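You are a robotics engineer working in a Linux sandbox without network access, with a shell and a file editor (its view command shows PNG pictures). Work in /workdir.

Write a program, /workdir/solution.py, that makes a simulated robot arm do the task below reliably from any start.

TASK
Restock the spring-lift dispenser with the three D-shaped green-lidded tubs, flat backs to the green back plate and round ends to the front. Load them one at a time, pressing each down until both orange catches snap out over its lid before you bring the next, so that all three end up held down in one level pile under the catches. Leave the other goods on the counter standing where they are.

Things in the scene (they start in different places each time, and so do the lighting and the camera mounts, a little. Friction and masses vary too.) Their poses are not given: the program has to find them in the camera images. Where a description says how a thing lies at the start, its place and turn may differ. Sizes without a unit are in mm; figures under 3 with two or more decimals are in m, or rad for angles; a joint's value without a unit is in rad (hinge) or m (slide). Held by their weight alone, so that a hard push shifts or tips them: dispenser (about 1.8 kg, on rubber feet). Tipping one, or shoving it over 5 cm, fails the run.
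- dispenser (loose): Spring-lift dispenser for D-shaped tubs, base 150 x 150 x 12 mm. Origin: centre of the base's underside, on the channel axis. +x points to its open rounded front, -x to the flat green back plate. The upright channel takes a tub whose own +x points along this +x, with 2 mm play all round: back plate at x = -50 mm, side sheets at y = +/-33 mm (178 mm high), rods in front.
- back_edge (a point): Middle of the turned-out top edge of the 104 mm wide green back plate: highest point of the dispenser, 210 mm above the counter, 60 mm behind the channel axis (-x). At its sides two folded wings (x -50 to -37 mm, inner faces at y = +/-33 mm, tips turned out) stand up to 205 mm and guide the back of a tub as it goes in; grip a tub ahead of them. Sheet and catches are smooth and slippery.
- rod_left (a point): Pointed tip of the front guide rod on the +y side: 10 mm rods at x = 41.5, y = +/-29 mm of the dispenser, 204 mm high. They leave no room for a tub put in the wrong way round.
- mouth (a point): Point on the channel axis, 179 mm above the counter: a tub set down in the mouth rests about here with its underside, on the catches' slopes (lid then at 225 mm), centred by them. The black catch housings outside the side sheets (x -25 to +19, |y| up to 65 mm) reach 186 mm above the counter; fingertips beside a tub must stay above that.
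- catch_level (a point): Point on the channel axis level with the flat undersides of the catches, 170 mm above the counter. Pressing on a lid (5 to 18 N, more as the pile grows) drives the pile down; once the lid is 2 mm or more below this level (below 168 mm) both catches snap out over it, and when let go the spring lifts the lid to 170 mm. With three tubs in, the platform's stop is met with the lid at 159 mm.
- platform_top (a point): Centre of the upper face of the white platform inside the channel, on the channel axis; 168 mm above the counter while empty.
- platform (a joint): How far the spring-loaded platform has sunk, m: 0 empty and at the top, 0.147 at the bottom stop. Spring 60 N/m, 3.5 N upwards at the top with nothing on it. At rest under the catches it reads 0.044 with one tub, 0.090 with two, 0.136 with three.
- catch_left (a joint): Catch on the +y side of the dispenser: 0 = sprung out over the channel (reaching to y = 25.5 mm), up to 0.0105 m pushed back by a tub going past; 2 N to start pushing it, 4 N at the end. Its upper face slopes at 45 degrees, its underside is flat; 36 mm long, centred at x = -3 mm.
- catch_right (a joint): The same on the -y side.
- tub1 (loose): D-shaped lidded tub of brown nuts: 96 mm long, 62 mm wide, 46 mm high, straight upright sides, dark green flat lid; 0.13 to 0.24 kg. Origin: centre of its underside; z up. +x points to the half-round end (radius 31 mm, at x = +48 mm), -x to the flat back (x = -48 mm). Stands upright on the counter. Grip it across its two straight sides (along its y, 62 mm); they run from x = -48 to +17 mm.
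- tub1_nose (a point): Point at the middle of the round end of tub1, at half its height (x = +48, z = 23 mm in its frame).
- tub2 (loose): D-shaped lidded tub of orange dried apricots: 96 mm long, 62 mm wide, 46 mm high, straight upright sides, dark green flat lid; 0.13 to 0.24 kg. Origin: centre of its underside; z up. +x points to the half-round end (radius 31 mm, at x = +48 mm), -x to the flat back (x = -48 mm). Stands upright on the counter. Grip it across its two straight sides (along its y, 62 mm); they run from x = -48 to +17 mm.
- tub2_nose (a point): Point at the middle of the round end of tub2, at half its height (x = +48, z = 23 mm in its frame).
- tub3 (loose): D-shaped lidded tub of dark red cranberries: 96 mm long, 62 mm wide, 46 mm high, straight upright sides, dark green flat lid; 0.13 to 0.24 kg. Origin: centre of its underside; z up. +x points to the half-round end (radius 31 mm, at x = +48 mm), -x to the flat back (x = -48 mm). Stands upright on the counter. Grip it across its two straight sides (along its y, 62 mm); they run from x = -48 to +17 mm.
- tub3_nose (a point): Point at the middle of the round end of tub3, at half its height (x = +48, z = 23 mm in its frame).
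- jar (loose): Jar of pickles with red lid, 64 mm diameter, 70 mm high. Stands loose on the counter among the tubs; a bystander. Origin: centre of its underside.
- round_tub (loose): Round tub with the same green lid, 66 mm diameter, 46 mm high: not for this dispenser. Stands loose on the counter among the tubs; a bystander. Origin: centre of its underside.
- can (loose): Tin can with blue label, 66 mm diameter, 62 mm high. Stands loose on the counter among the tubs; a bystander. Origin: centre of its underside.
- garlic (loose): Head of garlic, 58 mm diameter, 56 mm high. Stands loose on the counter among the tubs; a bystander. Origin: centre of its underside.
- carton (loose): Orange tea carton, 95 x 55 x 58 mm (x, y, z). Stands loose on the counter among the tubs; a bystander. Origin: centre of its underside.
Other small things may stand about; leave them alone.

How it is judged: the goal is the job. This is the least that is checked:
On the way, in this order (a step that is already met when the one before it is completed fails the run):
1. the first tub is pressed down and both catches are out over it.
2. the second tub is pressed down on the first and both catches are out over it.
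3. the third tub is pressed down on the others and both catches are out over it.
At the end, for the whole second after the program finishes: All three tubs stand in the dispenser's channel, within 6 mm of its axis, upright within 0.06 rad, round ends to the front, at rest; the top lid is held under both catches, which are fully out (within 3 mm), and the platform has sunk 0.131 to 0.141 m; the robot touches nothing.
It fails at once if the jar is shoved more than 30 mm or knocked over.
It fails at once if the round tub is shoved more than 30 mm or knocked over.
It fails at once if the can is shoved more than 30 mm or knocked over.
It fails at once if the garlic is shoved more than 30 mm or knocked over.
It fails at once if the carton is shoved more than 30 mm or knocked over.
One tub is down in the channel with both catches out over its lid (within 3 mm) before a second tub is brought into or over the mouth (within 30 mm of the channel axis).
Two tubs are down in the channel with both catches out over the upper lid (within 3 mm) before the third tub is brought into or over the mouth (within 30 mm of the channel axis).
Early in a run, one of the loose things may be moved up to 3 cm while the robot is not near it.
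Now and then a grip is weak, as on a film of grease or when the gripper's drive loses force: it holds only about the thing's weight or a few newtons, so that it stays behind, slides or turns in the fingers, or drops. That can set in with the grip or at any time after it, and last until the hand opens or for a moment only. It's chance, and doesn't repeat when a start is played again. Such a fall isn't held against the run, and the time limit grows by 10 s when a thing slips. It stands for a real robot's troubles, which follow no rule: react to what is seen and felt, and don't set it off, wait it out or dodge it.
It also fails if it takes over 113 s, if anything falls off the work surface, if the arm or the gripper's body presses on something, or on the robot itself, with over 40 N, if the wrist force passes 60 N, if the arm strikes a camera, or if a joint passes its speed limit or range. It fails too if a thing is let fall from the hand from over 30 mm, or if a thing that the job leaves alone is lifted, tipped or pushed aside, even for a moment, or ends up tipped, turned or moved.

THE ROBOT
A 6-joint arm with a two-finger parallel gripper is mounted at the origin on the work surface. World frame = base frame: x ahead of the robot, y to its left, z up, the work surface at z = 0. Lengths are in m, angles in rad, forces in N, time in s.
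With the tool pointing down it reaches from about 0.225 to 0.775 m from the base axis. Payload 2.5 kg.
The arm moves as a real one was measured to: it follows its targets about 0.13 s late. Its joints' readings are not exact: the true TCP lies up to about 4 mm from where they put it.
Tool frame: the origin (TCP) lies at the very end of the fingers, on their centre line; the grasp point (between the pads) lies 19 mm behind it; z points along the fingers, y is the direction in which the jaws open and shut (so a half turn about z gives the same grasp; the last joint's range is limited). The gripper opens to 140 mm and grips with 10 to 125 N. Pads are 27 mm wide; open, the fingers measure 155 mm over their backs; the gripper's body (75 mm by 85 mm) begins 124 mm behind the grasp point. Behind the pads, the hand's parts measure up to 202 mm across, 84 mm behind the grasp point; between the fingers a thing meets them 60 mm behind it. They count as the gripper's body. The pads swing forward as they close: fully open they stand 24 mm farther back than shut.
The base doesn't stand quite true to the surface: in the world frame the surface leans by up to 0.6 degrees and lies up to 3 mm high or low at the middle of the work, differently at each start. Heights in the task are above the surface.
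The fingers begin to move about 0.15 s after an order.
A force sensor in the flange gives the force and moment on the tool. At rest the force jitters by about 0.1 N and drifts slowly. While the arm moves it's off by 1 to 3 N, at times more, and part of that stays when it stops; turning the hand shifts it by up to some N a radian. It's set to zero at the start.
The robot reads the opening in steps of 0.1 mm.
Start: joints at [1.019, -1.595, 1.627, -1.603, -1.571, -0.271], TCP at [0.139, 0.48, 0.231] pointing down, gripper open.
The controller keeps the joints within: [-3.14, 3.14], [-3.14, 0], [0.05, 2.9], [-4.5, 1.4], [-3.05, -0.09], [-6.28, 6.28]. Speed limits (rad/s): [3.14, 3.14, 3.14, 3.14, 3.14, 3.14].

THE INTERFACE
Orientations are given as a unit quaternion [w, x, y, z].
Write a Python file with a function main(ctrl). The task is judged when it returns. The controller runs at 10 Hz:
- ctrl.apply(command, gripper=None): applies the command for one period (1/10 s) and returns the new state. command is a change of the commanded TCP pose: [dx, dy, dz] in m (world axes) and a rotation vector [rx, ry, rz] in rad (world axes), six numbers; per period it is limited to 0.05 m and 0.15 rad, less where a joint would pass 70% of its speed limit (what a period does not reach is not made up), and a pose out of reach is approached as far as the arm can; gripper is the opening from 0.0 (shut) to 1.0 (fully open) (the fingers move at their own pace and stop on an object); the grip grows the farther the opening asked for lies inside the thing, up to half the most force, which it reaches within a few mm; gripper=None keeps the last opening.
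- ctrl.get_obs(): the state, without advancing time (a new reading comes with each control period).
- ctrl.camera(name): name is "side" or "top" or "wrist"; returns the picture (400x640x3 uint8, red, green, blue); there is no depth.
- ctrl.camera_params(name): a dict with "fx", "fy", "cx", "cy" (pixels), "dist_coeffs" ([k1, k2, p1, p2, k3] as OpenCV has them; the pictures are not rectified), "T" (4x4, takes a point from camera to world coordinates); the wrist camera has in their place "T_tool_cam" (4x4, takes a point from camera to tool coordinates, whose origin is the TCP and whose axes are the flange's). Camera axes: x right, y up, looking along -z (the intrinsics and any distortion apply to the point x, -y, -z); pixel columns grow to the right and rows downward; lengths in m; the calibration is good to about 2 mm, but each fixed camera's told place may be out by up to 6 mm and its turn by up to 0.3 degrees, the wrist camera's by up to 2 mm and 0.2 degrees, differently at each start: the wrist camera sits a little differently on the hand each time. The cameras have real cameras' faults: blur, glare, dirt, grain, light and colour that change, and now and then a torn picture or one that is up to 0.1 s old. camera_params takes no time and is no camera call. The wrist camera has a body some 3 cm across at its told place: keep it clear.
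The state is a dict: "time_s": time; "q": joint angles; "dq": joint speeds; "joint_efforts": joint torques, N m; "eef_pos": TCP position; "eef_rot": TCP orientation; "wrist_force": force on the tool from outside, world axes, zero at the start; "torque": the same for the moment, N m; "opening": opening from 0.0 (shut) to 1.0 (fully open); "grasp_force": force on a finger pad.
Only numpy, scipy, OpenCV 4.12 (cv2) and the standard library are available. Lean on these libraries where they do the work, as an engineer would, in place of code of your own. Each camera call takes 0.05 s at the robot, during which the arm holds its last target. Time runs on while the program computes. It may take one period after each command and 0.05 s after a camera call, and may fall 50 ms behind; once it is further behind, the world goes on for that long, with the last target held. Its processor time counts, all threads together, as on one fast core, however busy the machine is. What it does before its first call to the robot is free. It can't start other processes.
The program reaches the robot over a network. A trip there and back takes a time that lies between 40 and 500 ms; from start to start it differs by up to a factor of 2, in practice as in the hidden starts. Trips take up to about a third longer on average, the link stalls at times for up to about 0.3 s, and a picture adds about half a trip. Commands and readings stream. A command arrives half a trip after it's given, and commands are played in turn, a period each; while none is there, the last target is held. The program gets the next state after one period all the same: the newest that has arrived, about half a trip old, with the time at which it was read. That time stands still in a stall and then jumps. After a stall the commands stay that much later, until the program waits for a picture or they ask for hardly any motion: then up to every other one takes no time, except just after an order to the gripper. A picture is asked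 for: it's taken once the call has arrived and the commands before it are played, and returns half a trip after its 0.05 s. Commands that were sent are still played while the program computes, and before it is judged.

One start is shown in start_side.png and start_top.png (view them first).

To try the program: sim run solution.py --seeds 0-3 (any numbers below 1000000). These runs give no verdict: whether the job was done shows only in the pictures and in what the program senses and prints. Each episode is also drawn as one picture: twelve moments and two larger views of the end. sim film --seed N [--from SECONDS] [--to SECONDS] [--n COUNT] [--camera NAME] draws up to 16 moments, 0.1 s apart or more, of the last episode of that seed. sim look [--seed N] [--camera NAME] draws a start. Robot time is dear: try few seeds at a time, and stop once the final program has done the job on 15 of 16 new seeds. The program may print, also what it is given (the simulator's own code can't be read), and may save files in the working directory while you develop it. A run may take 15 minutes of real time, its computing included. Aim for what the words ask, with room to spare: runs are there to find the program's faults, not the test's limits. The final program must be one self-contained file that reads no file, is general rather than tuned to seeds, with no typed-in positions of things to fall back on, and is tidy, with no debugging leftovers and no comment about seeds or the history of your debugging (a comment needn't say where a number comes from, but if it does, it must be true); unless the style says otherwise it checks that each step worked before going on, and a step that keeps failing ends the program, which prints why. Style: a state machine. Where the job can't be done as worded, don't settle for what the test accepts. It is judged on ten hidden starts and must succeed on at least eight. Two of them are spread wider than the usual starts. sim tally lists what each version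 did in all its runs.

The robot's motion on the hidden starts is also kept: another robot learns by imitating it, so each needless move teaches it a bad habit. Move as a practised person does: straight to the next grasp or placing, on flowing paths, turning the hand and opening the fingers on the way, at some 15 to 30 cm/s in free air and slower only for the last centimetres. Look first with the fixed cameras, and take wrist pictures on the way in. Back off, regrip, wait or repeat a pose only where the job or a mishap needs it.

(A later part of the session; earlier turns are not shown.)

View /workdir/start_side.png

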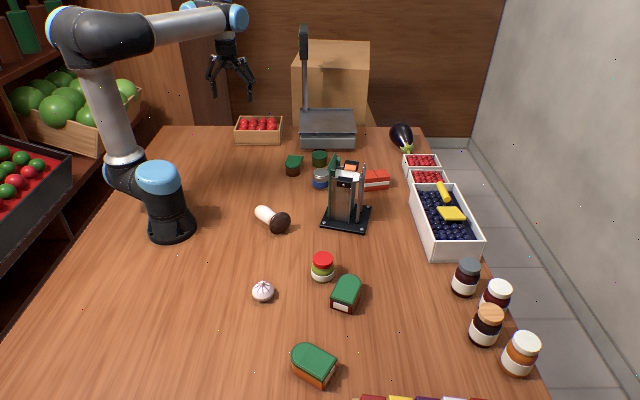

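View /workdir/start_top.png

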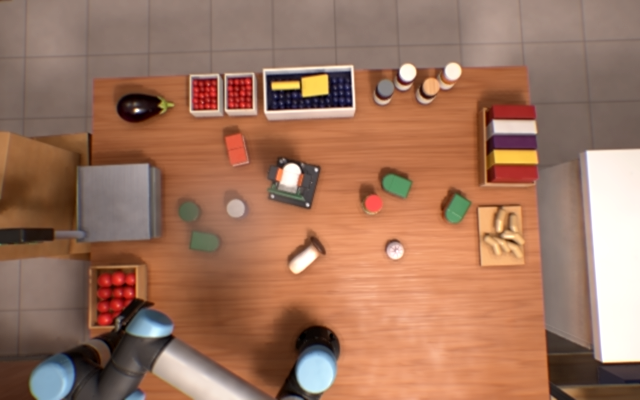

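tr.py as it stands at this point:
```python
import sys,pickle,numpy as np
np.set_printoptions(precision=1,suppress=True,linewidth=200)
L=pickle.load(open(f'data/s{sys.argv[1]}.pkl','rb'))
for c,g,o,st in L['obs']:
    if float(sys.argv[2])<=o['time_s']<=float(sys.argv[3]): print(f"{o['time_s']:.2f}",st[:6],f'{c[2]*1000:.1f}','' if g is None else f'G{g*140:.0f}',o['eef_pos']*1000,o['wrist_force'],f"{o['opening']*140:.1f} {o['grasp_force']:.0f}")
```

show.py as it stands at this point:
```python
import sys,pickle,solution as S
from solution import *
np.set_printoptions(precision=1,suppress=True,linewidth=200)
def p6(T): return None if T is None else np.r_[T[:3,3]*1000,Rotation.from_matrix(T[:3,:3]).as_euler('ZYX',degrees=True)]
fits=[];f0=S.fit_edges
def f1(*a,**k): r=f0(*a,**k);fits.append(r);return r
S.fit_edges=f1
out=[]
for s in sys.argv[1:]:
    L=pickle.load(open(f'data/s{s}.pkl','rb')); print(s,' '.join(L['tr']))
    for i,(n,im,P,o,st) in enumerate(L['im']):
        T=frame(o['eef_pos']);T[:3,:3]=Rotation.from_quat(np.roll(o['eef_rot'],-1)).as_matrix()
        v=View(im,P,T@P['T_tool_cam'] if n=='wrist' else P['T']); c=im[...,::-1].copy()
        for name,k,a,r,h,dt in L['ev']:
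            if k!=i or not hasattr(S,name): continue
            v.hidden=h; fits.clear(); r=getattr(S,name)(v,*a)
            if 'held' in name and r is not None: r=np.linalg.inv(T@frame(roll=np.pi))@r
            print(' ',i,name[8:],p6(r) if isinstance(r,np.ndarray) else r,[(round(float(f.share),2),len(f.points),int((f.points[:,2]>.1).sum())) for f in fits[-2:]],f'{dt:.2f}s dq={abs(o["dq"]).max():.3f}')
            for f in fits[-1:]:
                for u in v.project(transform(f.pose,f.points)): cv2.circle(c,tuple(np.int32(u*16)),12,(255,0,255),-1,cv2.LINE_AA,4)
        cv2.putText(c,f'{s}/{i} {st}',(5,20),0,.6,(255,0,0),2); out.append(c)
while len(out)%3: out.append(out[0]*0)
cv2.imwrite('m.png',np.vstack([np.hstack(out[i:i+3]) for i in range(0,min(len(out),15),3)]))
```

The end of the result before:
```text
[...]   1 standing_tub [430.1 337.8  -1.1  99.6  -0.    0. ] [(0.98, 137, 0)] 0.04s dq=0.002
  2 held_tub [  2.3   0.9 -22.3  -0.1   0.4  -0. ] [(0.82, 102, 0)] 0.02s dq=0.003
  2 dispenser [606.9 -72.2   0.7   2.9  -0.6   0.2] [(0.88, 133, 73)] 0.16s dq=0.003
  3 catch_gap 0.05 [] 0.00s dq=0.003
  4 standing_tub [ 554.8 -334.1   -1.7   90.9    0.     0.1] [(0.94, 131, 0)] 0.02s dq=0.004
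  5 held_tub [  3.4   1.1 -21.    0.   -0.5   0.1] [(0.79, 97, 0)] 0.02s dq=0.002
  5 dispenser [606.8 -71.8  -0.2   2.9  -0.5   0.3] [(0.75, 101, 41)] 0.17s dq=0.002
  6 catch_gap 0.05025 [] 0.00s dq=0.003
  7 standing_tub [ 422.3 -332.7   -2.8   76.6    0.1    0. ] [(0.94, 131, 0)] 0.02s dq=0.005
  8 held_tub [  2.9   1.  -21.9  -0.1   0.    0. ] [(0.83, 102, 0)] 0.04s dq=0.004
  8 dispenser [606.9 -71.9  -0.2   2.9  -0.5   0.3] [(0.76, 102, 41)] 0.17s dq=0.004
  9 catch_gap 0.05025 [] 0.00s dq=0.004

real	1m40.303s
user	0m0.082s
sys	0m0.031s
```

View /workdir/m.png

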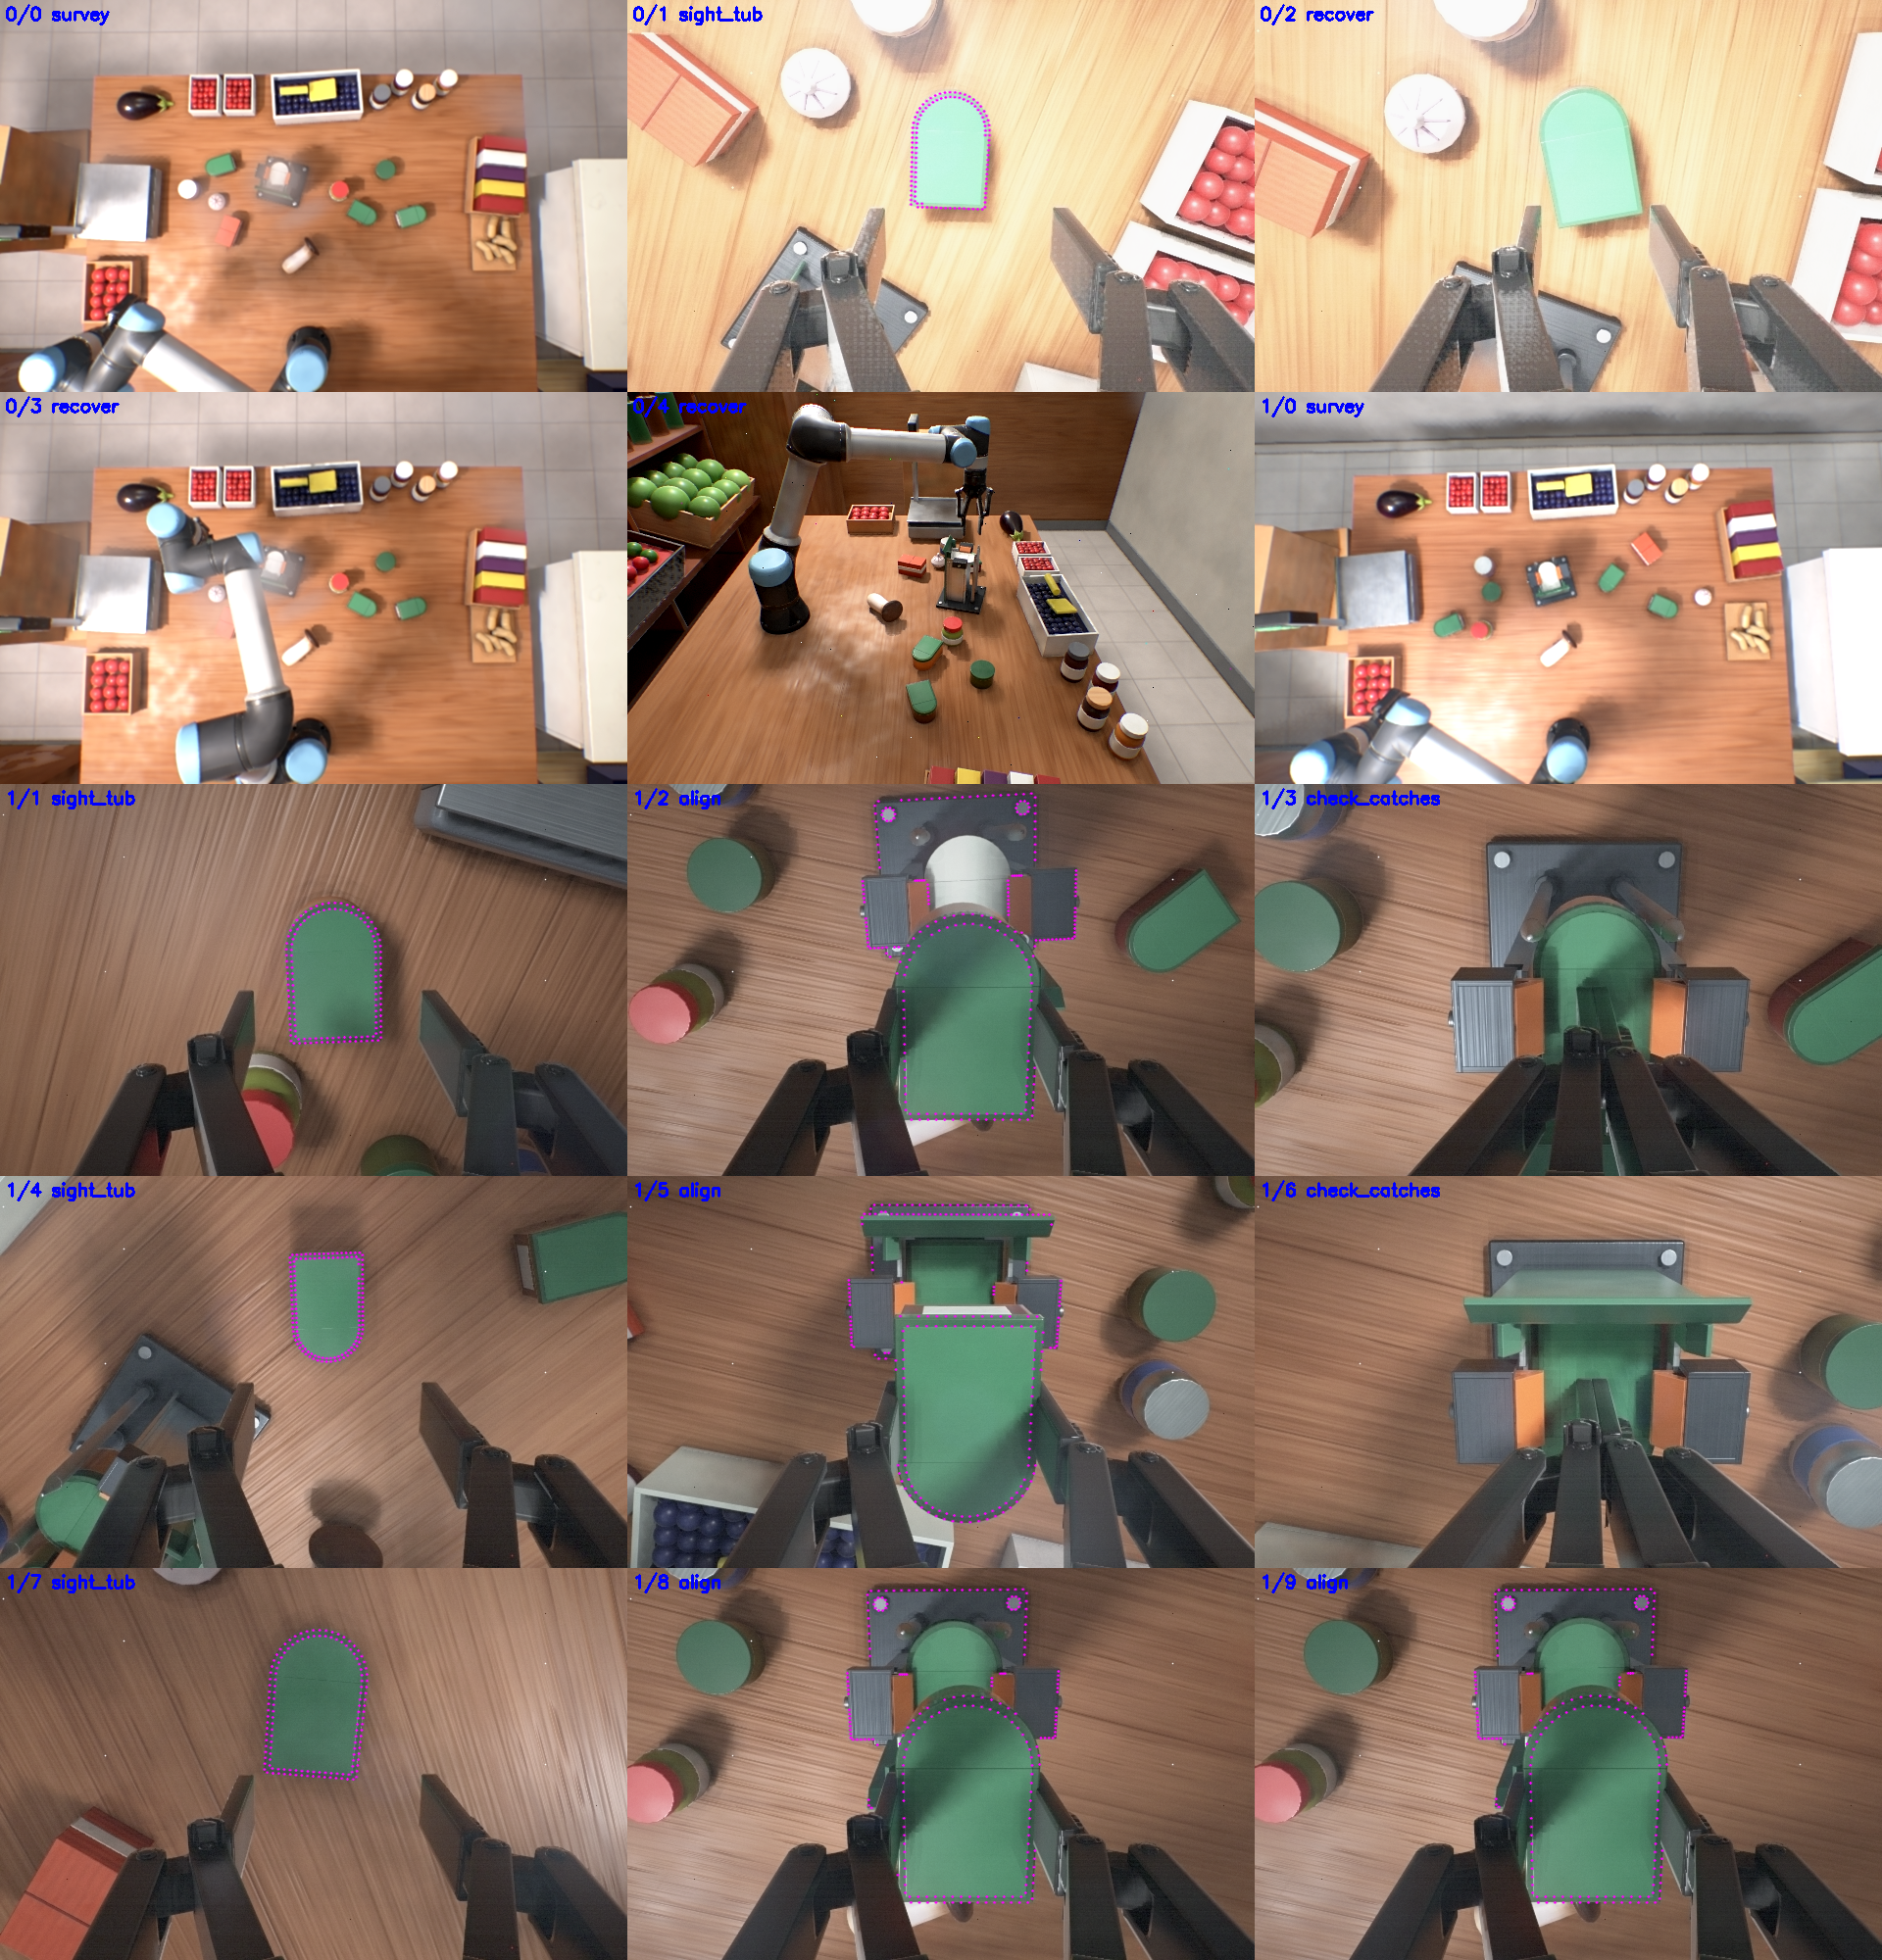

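```bash
cd /workdir; python3 tr.py 0 5.3 6.5; echo; python3 tr.py 1 33 41.9; echo; python3 tr.py 2 8.2 10; echo;  python3 tr.py 2 11.4 12.8; python3 tr.py 2 41.3 42.8; python3 show.py 2 >/dev/null; python3 -c "
import cv2
m=cv2.imread('m.png'); import numpy as np
cv2.imwrite('m.png',cv2.resize(np.hstack([m[:400,1480:1780],m[400:800,200:500],m[1200:1600,840:1140]]),None,fx=2.1,fy=2.1,interpolation=cv2.INTER_CUBIC))"
```

View /workdir/m.png

```text
5.30 grasp 0.0  [625.4 301.7  28. ] [-3.9 -0.5  0.3] 79.0 0
5.40 grasp 0.0  [625.4 301.7  27.9] [-4.1 -0.4  0.1] 71.1 0
5.49 grasp 0.0  [625.7 301.8  28.5] [-3.7 -0.3  4.2] 59.2 63
5.60 carry 0.8  [625.7 301.8  28.5] [-4.  -0.3  5.1] 59.2 63
5.70 carry 5.6  [625.7 301.8  28.5] [-4.   0.1  5.2] 59.2 63
5.80 carry 13.5  [625.7 301.8  28.5] [-3.6  0.2  1.7] 59.2 64
5.90 carry 21.3  [625.2 301.6  28.8] [-3.6 -0.9 -1.8] 61.3 14
6.00 carry 25.3  [625.1 301.7  33.3] [-2.5  0.9 -2.5] 61.4 12
6.10 carry 23.9  [625.1 301.6  44.3] [-3.7  0.8 -2.3] 61.3 9
6.20 carry 21.0  [625.4 301.6  62.6] [-3.5 -0.3 -1.1] 52.1 0
6.30 carry 12.6  [625.4 301.3  85.7] [-5.2 -1.3 -0.6] 52.0 0
6.40 carry 5.3  [625.  300.  109.5] [-3.8  0.3 -1.3] 52.0 0
6.50 recove 0.0  [624.  297.4 130.9] [-5.2 -0.8 -0.5] 52.0 0

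33.08 insert -5.2  [526.5  40.4 258.2] [-5.2 -0.9 -1.7] 59.4 63
33.17 insert -5.3  [531.   42.1 255. ] [-4.4  0.2 -0.8] 59.4 63
33.27 insert -5.1  [537.   44.4 250.6] [-3.4 -0.6 -0.9] 59.4 63
33.38 insert -5.0  [542.8  46.6 245.5] [-3.9 -0.9 -2.6] 59.4 63
33.48 insert -5.0  [547.1  48.2 240.3] [-3.6  0.4 -2.4] 59.4 63
33.58 insert -5.0  [549.3  49.1 235.1] [-3.9  0.2 -1.9] 59.4 63
33.67 insert -5.0  [550.1  49.4 230.1] [-2.8  0.8 -1.4] 59.4 63
33.77 insert -5.0  [550.3  49.5 225.1] [-2.5  0.5 -2.1] 59.4 63
33.88 insert -5.0  [550.4  49.5 220.2] [-3.7 -0.2 -1.2] 59.4 63
33.98 insert -5.0  [550.4  49.6 215.2] [-2.5 -1.3 -2.3] 59.4 63
34.08 insert -4.8  [550.4  49.5 210.1] [-3.2 -0.4 -1.8] 59.4 63
34.17 insert -3.8  [550.4  49.6 205.2] [-3.7 -0.  -2. ] 59.4 63
34.27 insert -2.4  [550.4  49.5 200.3] [-3.9 -3.4  5. ] 59.4 64
34.38 insert -1.0  [551.1  49.4 197.1] [-4.8 -0.7 14.7] 59.4 64
34.48 insert -0.1  [551.3  49.6 194.3] [-6.1  1.9 24.1] 59.4 65
34.58 insert 0.4  [550.7  49.8 191.4] [-3.6  3.1  5.6] 59.4 64
34.67 insert 2.9  [550.6  50.  190.6] [-4.   2.6  7.1] 59.4 64
34.77 insert 6.9  [550.6  49.9 190.6] [-2.5  2.6  3.9] 59.4 64
34.88 insert 10.9  [549.9  49.6 191.8] [-0.1  0.2 -3.5] 59.4 63
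34.98 insert 13.4  [548.1  48.7 195.8] [ 2.6 -0.6 -3.1] 59.4 64
35.08 insert 13.5  [545.3  47.5 204.2] [ 3.8  1.5 -5.8] 59.4 64
35.17 insert 11.4  [541.   45.9 215.6] [ 3.   0.5 -4.9] 59.4 64
35.27 insert 7.5  [535.8  43.8 228.6] [-5.2  0.1 -3.9] 59.4 64
35.38 insert 3.4  [530.8  41.9 241.1] [-3.5  1.1 -2.2] 59.4 64
35.48 insert 0.7  [526.7  40.4 250.7] [-3.   0.7 -0.5] 59.4 64
35.58 insert 0.0  [524.3  39.5 256.9] [-3.8 -0.5 -2.3] 59.4 64
35.67 align 0.0  [523.2  39.1 259.7] [-3.2  0.1 -2.1] 59.4 64
35.77 align 0.0  [522.8  39.  260.5] [-3.6  0.3 -2. ] 59.4 64
36.24 insert -0.2  [522.6  38.9 260.7] [-3.7  0.2 -1.8] 59.4 64
36.34 insert -1.1  [522.7  38.9 260.7] [-3.6  0.2 -1.9] 59.4 64
36.44 insert -2.7  [522.8  39.  260.6] [-4.1 -0.2 -1.8] 59.4 64
36.54 insert -4.3  [523.8  39.3 260. ] [-4.   0.4 -2.4] 59.4 64
36.64 insert -5.2  [526.3  40.3 258.3] [-4.7 -0.8 -1.9] 59.4 64
36.74 insert -5.3  [531.   42.  255.1] [-4.  -0.2 -1.6] 59.4 64
36.84 insert -5.1  [537.1  44.2 250.7] [-4.7 -1.1 -2.9] 59.4 64
36.94 insert -5.0  [543.   46.4 245.6] [-3.8  0.5 -1.7] 59.4 64
37.04 insert -5.0  [547.4  48.1 240.4] [-3.5 -0.9 -1.6] 59.4 64
37.14 insert -5.0  [549.7  49.  235.2] [-3.3  0.3 -2.4] 59.4 64
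37.24 insert -5.0  [550.6  49.3 230.2] [-3.6 -0.7 -1.7] 59.4 64
37.34 insert -5.0  [550.8  49.4 225.3] [-3.1  0.6 -2.2] 59.4 64
37.44 insert -5.0  [550.9  49.4 220.2] [-3.2 -0.2 -1. ] 59.4 64
37.54 insert -5.0  [550.9  49.4 215.3] [-3.1  0.1 -2. ] 59.4 64
37.64 insert -4.8  [550.9  49.4 210.2] [-2.7  0.2 -1.9] 59.4 64
37.74 insert -3.9  [550.8  49.5 205.2] [-3.4  0.  -2.3] 59.4 64
37.84 insert -2.4  [550.9  49.4 200.4] [-3.5 -1.6  2.6] 59.4 64
37.94 insert -1.0  [551.5  49.3 197.1] [-4.9  0.6 15.2] 59.4 65
38.04 insert -0.1  [551.8  49.4 194.3] [-4.7  2.8 13.5] 59.4 65
38.14 insert 0.0 G79 [551.1  49.7 191.4] [-4.1  3.5  5.4] 59.4 64
38.24 insert 0.0  [551.1  49.8 190.6] [-3.3  2.8  6.3] 59.4 65
38.34 press 0.5  [551.1  49.8 190.3] [-2.5  0.4  2.9] 60.3 41
38.44 press 3.1  [551.   49.5 189.9] [-2.7 -0.7  0.1] 78.7 0
38.54 press 7.5  [550.9  49.4 190.1] [-2.2 -0.5 -0.2] 79.0 0
38.64 press 11.8  [550.9  49.5 191.7] [-2.3  0.1 -0.5] 79.0 0
38.74 press 13.8  [550.9  49.7 196.5] [-3.6 -0.2 -0.6] 79.0 0
38.84 press 10.3  [551.   50.1 205.4] [-3.7 -1.4 -1.5] 79.0 0
38.94 press 3.8 G0 [551.2  50.6 217.4] [-4.5  0.8 -0.9] 79.0 0
39.04 press -2.7  [551.3  51.  229.2] [-2.9  1.3 -0. ] 79.0 0
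39.14 press -6.4  [551.4  51.4 236.8] [-3.9  0.2  0.5] 78.1 0
39.24 press -6.5  [551.5  51.7 238.5] [-3.9  0.2  0.2] 54.6 0
39.34 press -5.8  [551.4  51.8 235.1] [-3.9  0.8  0.4] 29.5 0
39.44 press -5.2  [551.3  51.9 229.3] [-4.6  0.3 -0. ] 4.6 0
39.54 press -5.0  [551.2  51.9 223.3] [-3.5  0.1  0.7] 0.0 0
39.64 press -5.0  [551.2  51.9 217.9] [-2.3  1.6  6.9] 0.0 3
39.74 press -5.0  [551.4  51.9 213.2] [-4.8  1.2  7.7] 0.0 4
39.84 press -5.0  [551.4  52.  208.2] [-5.8  0.7  7.7] 0.0 4
39.94 press -5.0  [551.4  52.  203.2] [-4.4 -0.2  8.4] 0.0 4
40.04 press -5.0  [551.4  52.  198.2] [-4.3 -0.9  8.1] 0.0 4
40.14 press -5.0  [551.5  52.  193.3] [-5.5  1.8  8.8] 0.0 4
40.24 press -5.0  [551.5  52.  188.3] [-4.8  1.5  9.9] 0.0 4
40.34 press -4.5  [551.5  52.  183.3] [-4.8  0.8  9.8] 0.0 5
40.44 press -3.4  [551.5  52.  178.4] [-4.9  0.6  9.8] 0.0 5
40.54 press -1.8  [551.5  52.  173.6] [-4.8  0.7  9.4] 0.0 5
40.64 press -0.6  [551.3  52.  169.4] [-4.4  0.5  7.7] 0.0 4
40.74 press -0.0  [551.3  52.  166.6] [-4.8  0.7  7.1] 0.0 4
40.84 check_ 0.0  [551.3  52.  165.1] [-4.5  1.1  7.7] 0.0 4
40.94 check_ 0.0  [551.4  52.  164.6] [-4.3  0.7  8.4] 0.0 4
41.30 withdr 0.2  [551.4  52.  164.4] [-4.2  0.8  8.3] 0.0 4
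41.40 withdr 1.1  [551.4  52.  164.4] [-4.4  0.7  8.1] 0.0 4
41.50 withdr 3.3  [551.3  52.  164.5] [-4.   0.7  7.9] 0.0 4
41.60 withdr 7.1  [551.3  52.  165. ] [-4.1  0.4  7. ] 0.0 4
41.70 withdr 11.0  [551.3  52.  167. ] [-5.3  0.8  6.3] 0.0 3
41.80 withdr 13.7  [551.2  52.  171.7] [-4.8 -0.3  5.6] 0.0 3
41.90 withdr 14.6  [551.1  52.  179.7] [-3.1  0.6 -1. ] 0.0 0

8.20 insert -4.2  [ 525.6 -136.4  258. ] [ 0.2  1.5 -1.9] 59.4 63
8.30 insert -4.5  [ 520.6 -135.2  255.5] [-0.1  2.4 -2.2] 59.4 63
8.40 insert -4.7  [ 513.7 -133.7  252. ] [ 0.5  1.6 -2.1] 59.4 63
8.50 insert -4.9  [ 506.3 -132.   247.9] [-0.2  0.2 -2.5] 59.4 63
8.60 insert -5.0  [ 500.4 -130.6  243.4] [ 0.2  1.2 -2.7] 59.4 63
8.70 insert -5.0  [ 496.8 -129.7  238.7] [-0.7  1.4 -2.4] 59.4 63
8.80 insert -5.0  [ 495.2 -129.3  233.8] [ 0.3  0.6 -1.1] 59.4 63
8.90 insert -5.0  [ 494.8 -129.2  228.9] [ 0.2  1.8 -1.9] 59.4 63
9.00 insert -5.0  [ 494.8 -129.1  223.9] [1.6 1.  3.6] 59.4 63
9.10 insert -5.0  [ 496.3 -129.6  220.7] [ 6.1  2.1 28. ] 59.5 66
9.20 insert 0.4  [ 497.  -129.7  216.6] [ 7.7  2.8 26.6] 59.5 67
9.30 insert 2.6  [ 496.8 -129.6  211.4] [ 6.5  0.9 24. ] 59.5 68
9.40 insert 6.3  [ 496.8 -129.6  208.5] [ 5.5  2.  25.1] 59.5 69
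9.50 insert 10.0  [ 497.5 -129.7  208.9] [ 5.3  0.8 16.2] 59.5 68
9.60 insert 12.1  [ 499.  -129.9  211.1] [ 3.5 -0.1 -2.1] 59.5 67
9.70 insert 11.0  [ 502.9 -130.9  217.6] [-0.5  0.9 -3. ] 59.5 67
9.80 insert 7.7  [ 509.2 -132.4  227.6] [-1.2  0.6 -3.4] 59.5 67
9.90 insert 3.9  [ 516.2 -134.1  238.8] [-0.6  0.7 -3. ] 59.5 67
10.00 insert 1.0  [ 522.3 -135.6  248.4] [-1.5  1.8 -1. ] 59.5 67

11.49 insert -5.2  [ 515.9 -134.3  250. ] [-0.2  0.7 -2.7] 59.5 67
11.59 insert -5.1  [ 509.7 -132.7  245. ] [ 0.   2.1 -2.7] 59.5 67
11.69 insert -5.0  [ 505.  -131.7  239.7] [-1.2  1.3 -2.4] 59.5 67
11.79 insert -5.0  [ 502.4 -130.9  234.4] [-0.8  1.6 -0.7] 59.5 67
11.89 insert -5.0  [ 501.6 -130.7  229.4] [-0.9  1.2 -1.7] 59.5 67
11.99 insert -5.0  [ 501.5 -130.6  224.3] [-0.7  1.6 -0.8] 59.5 67
12.09 insert -5.0  [ 502.4 -130.9  220.7] [-1.8  3.9 25.1] 59.5 69
12.19 insert 0.4  [ 503.9 -131.2  217.6] [ 8.1  1.5 32.3] 59.5 70
12.29 insert 2.8  [ 504.3 -131.3  213. ] [ 8.   0.6 28.3] 59.5 72
12.39 insert 6.7  [ 504.1 -131.3  209.7] [ 6.   1.3 27.7] 59.5 74
12.49 insert 10.5  [ 504.4 -131.3  209.6] [ 5.8  0.1 18.1] 59.5 73
12.59 insert 12.6  [ 505.  -131.2  211.1] [ 2.3 -0.4 -3.1] 59.5 71
12.69 insert 10.9  [ 508.  -132.   217.5] [-1.6  0.8 -2.5] 59.5 71
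12.79 insert 7.2  [ 513.3 -133.3  228. ] [-0.8  2.1 -2.1] 59.5 71
41.33 insert -5.0  [ 506.5 -132.2  246.2] [-0.4  2.  -2. ] 59.4 63
41.43 insert -5.0  [ 501.8 -131.2  241.3] [-0.7  1.5 -2.2] 59.4 63
41.53 insert -5.0  [ 499.2 -130.6  236.3] [ 0.3  0.2 -2.1] 59.4 63
41.63 insert -5.0  [ 498.3 -130.3  231.3] [ 0.3  0.9 -2.5] 59.4 63
41.73 insert -5.0  [ 498.1 -130.2  226.2] [-1.7  2.2 -1.6] 59.4 63
41.83 insert -5.0  [ 498.  -130.1  221.2] [-1.2  1.  -2.6] 59.4 63
41.93 insert -5.0  [ 498.  -130.   216.2] [-0.9  2.7 -1.6] 59.4 63
42.03 insert -4.8  [ 498.1 -130.   211.2] [-0.6  1.9 -1.9] 59.4 63
42.13 insert -3.8  [ 498.1 -130.   206.2] [-1.1  1.1 -1.8] 59.4 63
42.23 insert -2.3  [ 498.2 -130.   201.3] [-0.3  1.3 -1.4] 59.4 63
42.33 insert -0.9  [ 498.5 -130.2  197.4] [-2.1  1.5 13.4] 59.4 65
42.43 insert -0.1  [ 499.  -130.3  194.7] [-0.3  1.2 15.4] 59.4 65
42.53 insert 0.0 G79 [ 499.1 -130.4  192.8] [ 1.   1.7 11.8] 59.4 65
42.63 insert 0.0  [ 498.5 -130.   190.8] [ 0.4 -0.   1.9] 59.4 64
42.73 press 0.5  [ 498.6 -130.2  190.6] [-0.9  0.3  4. ] 59.4 64
```

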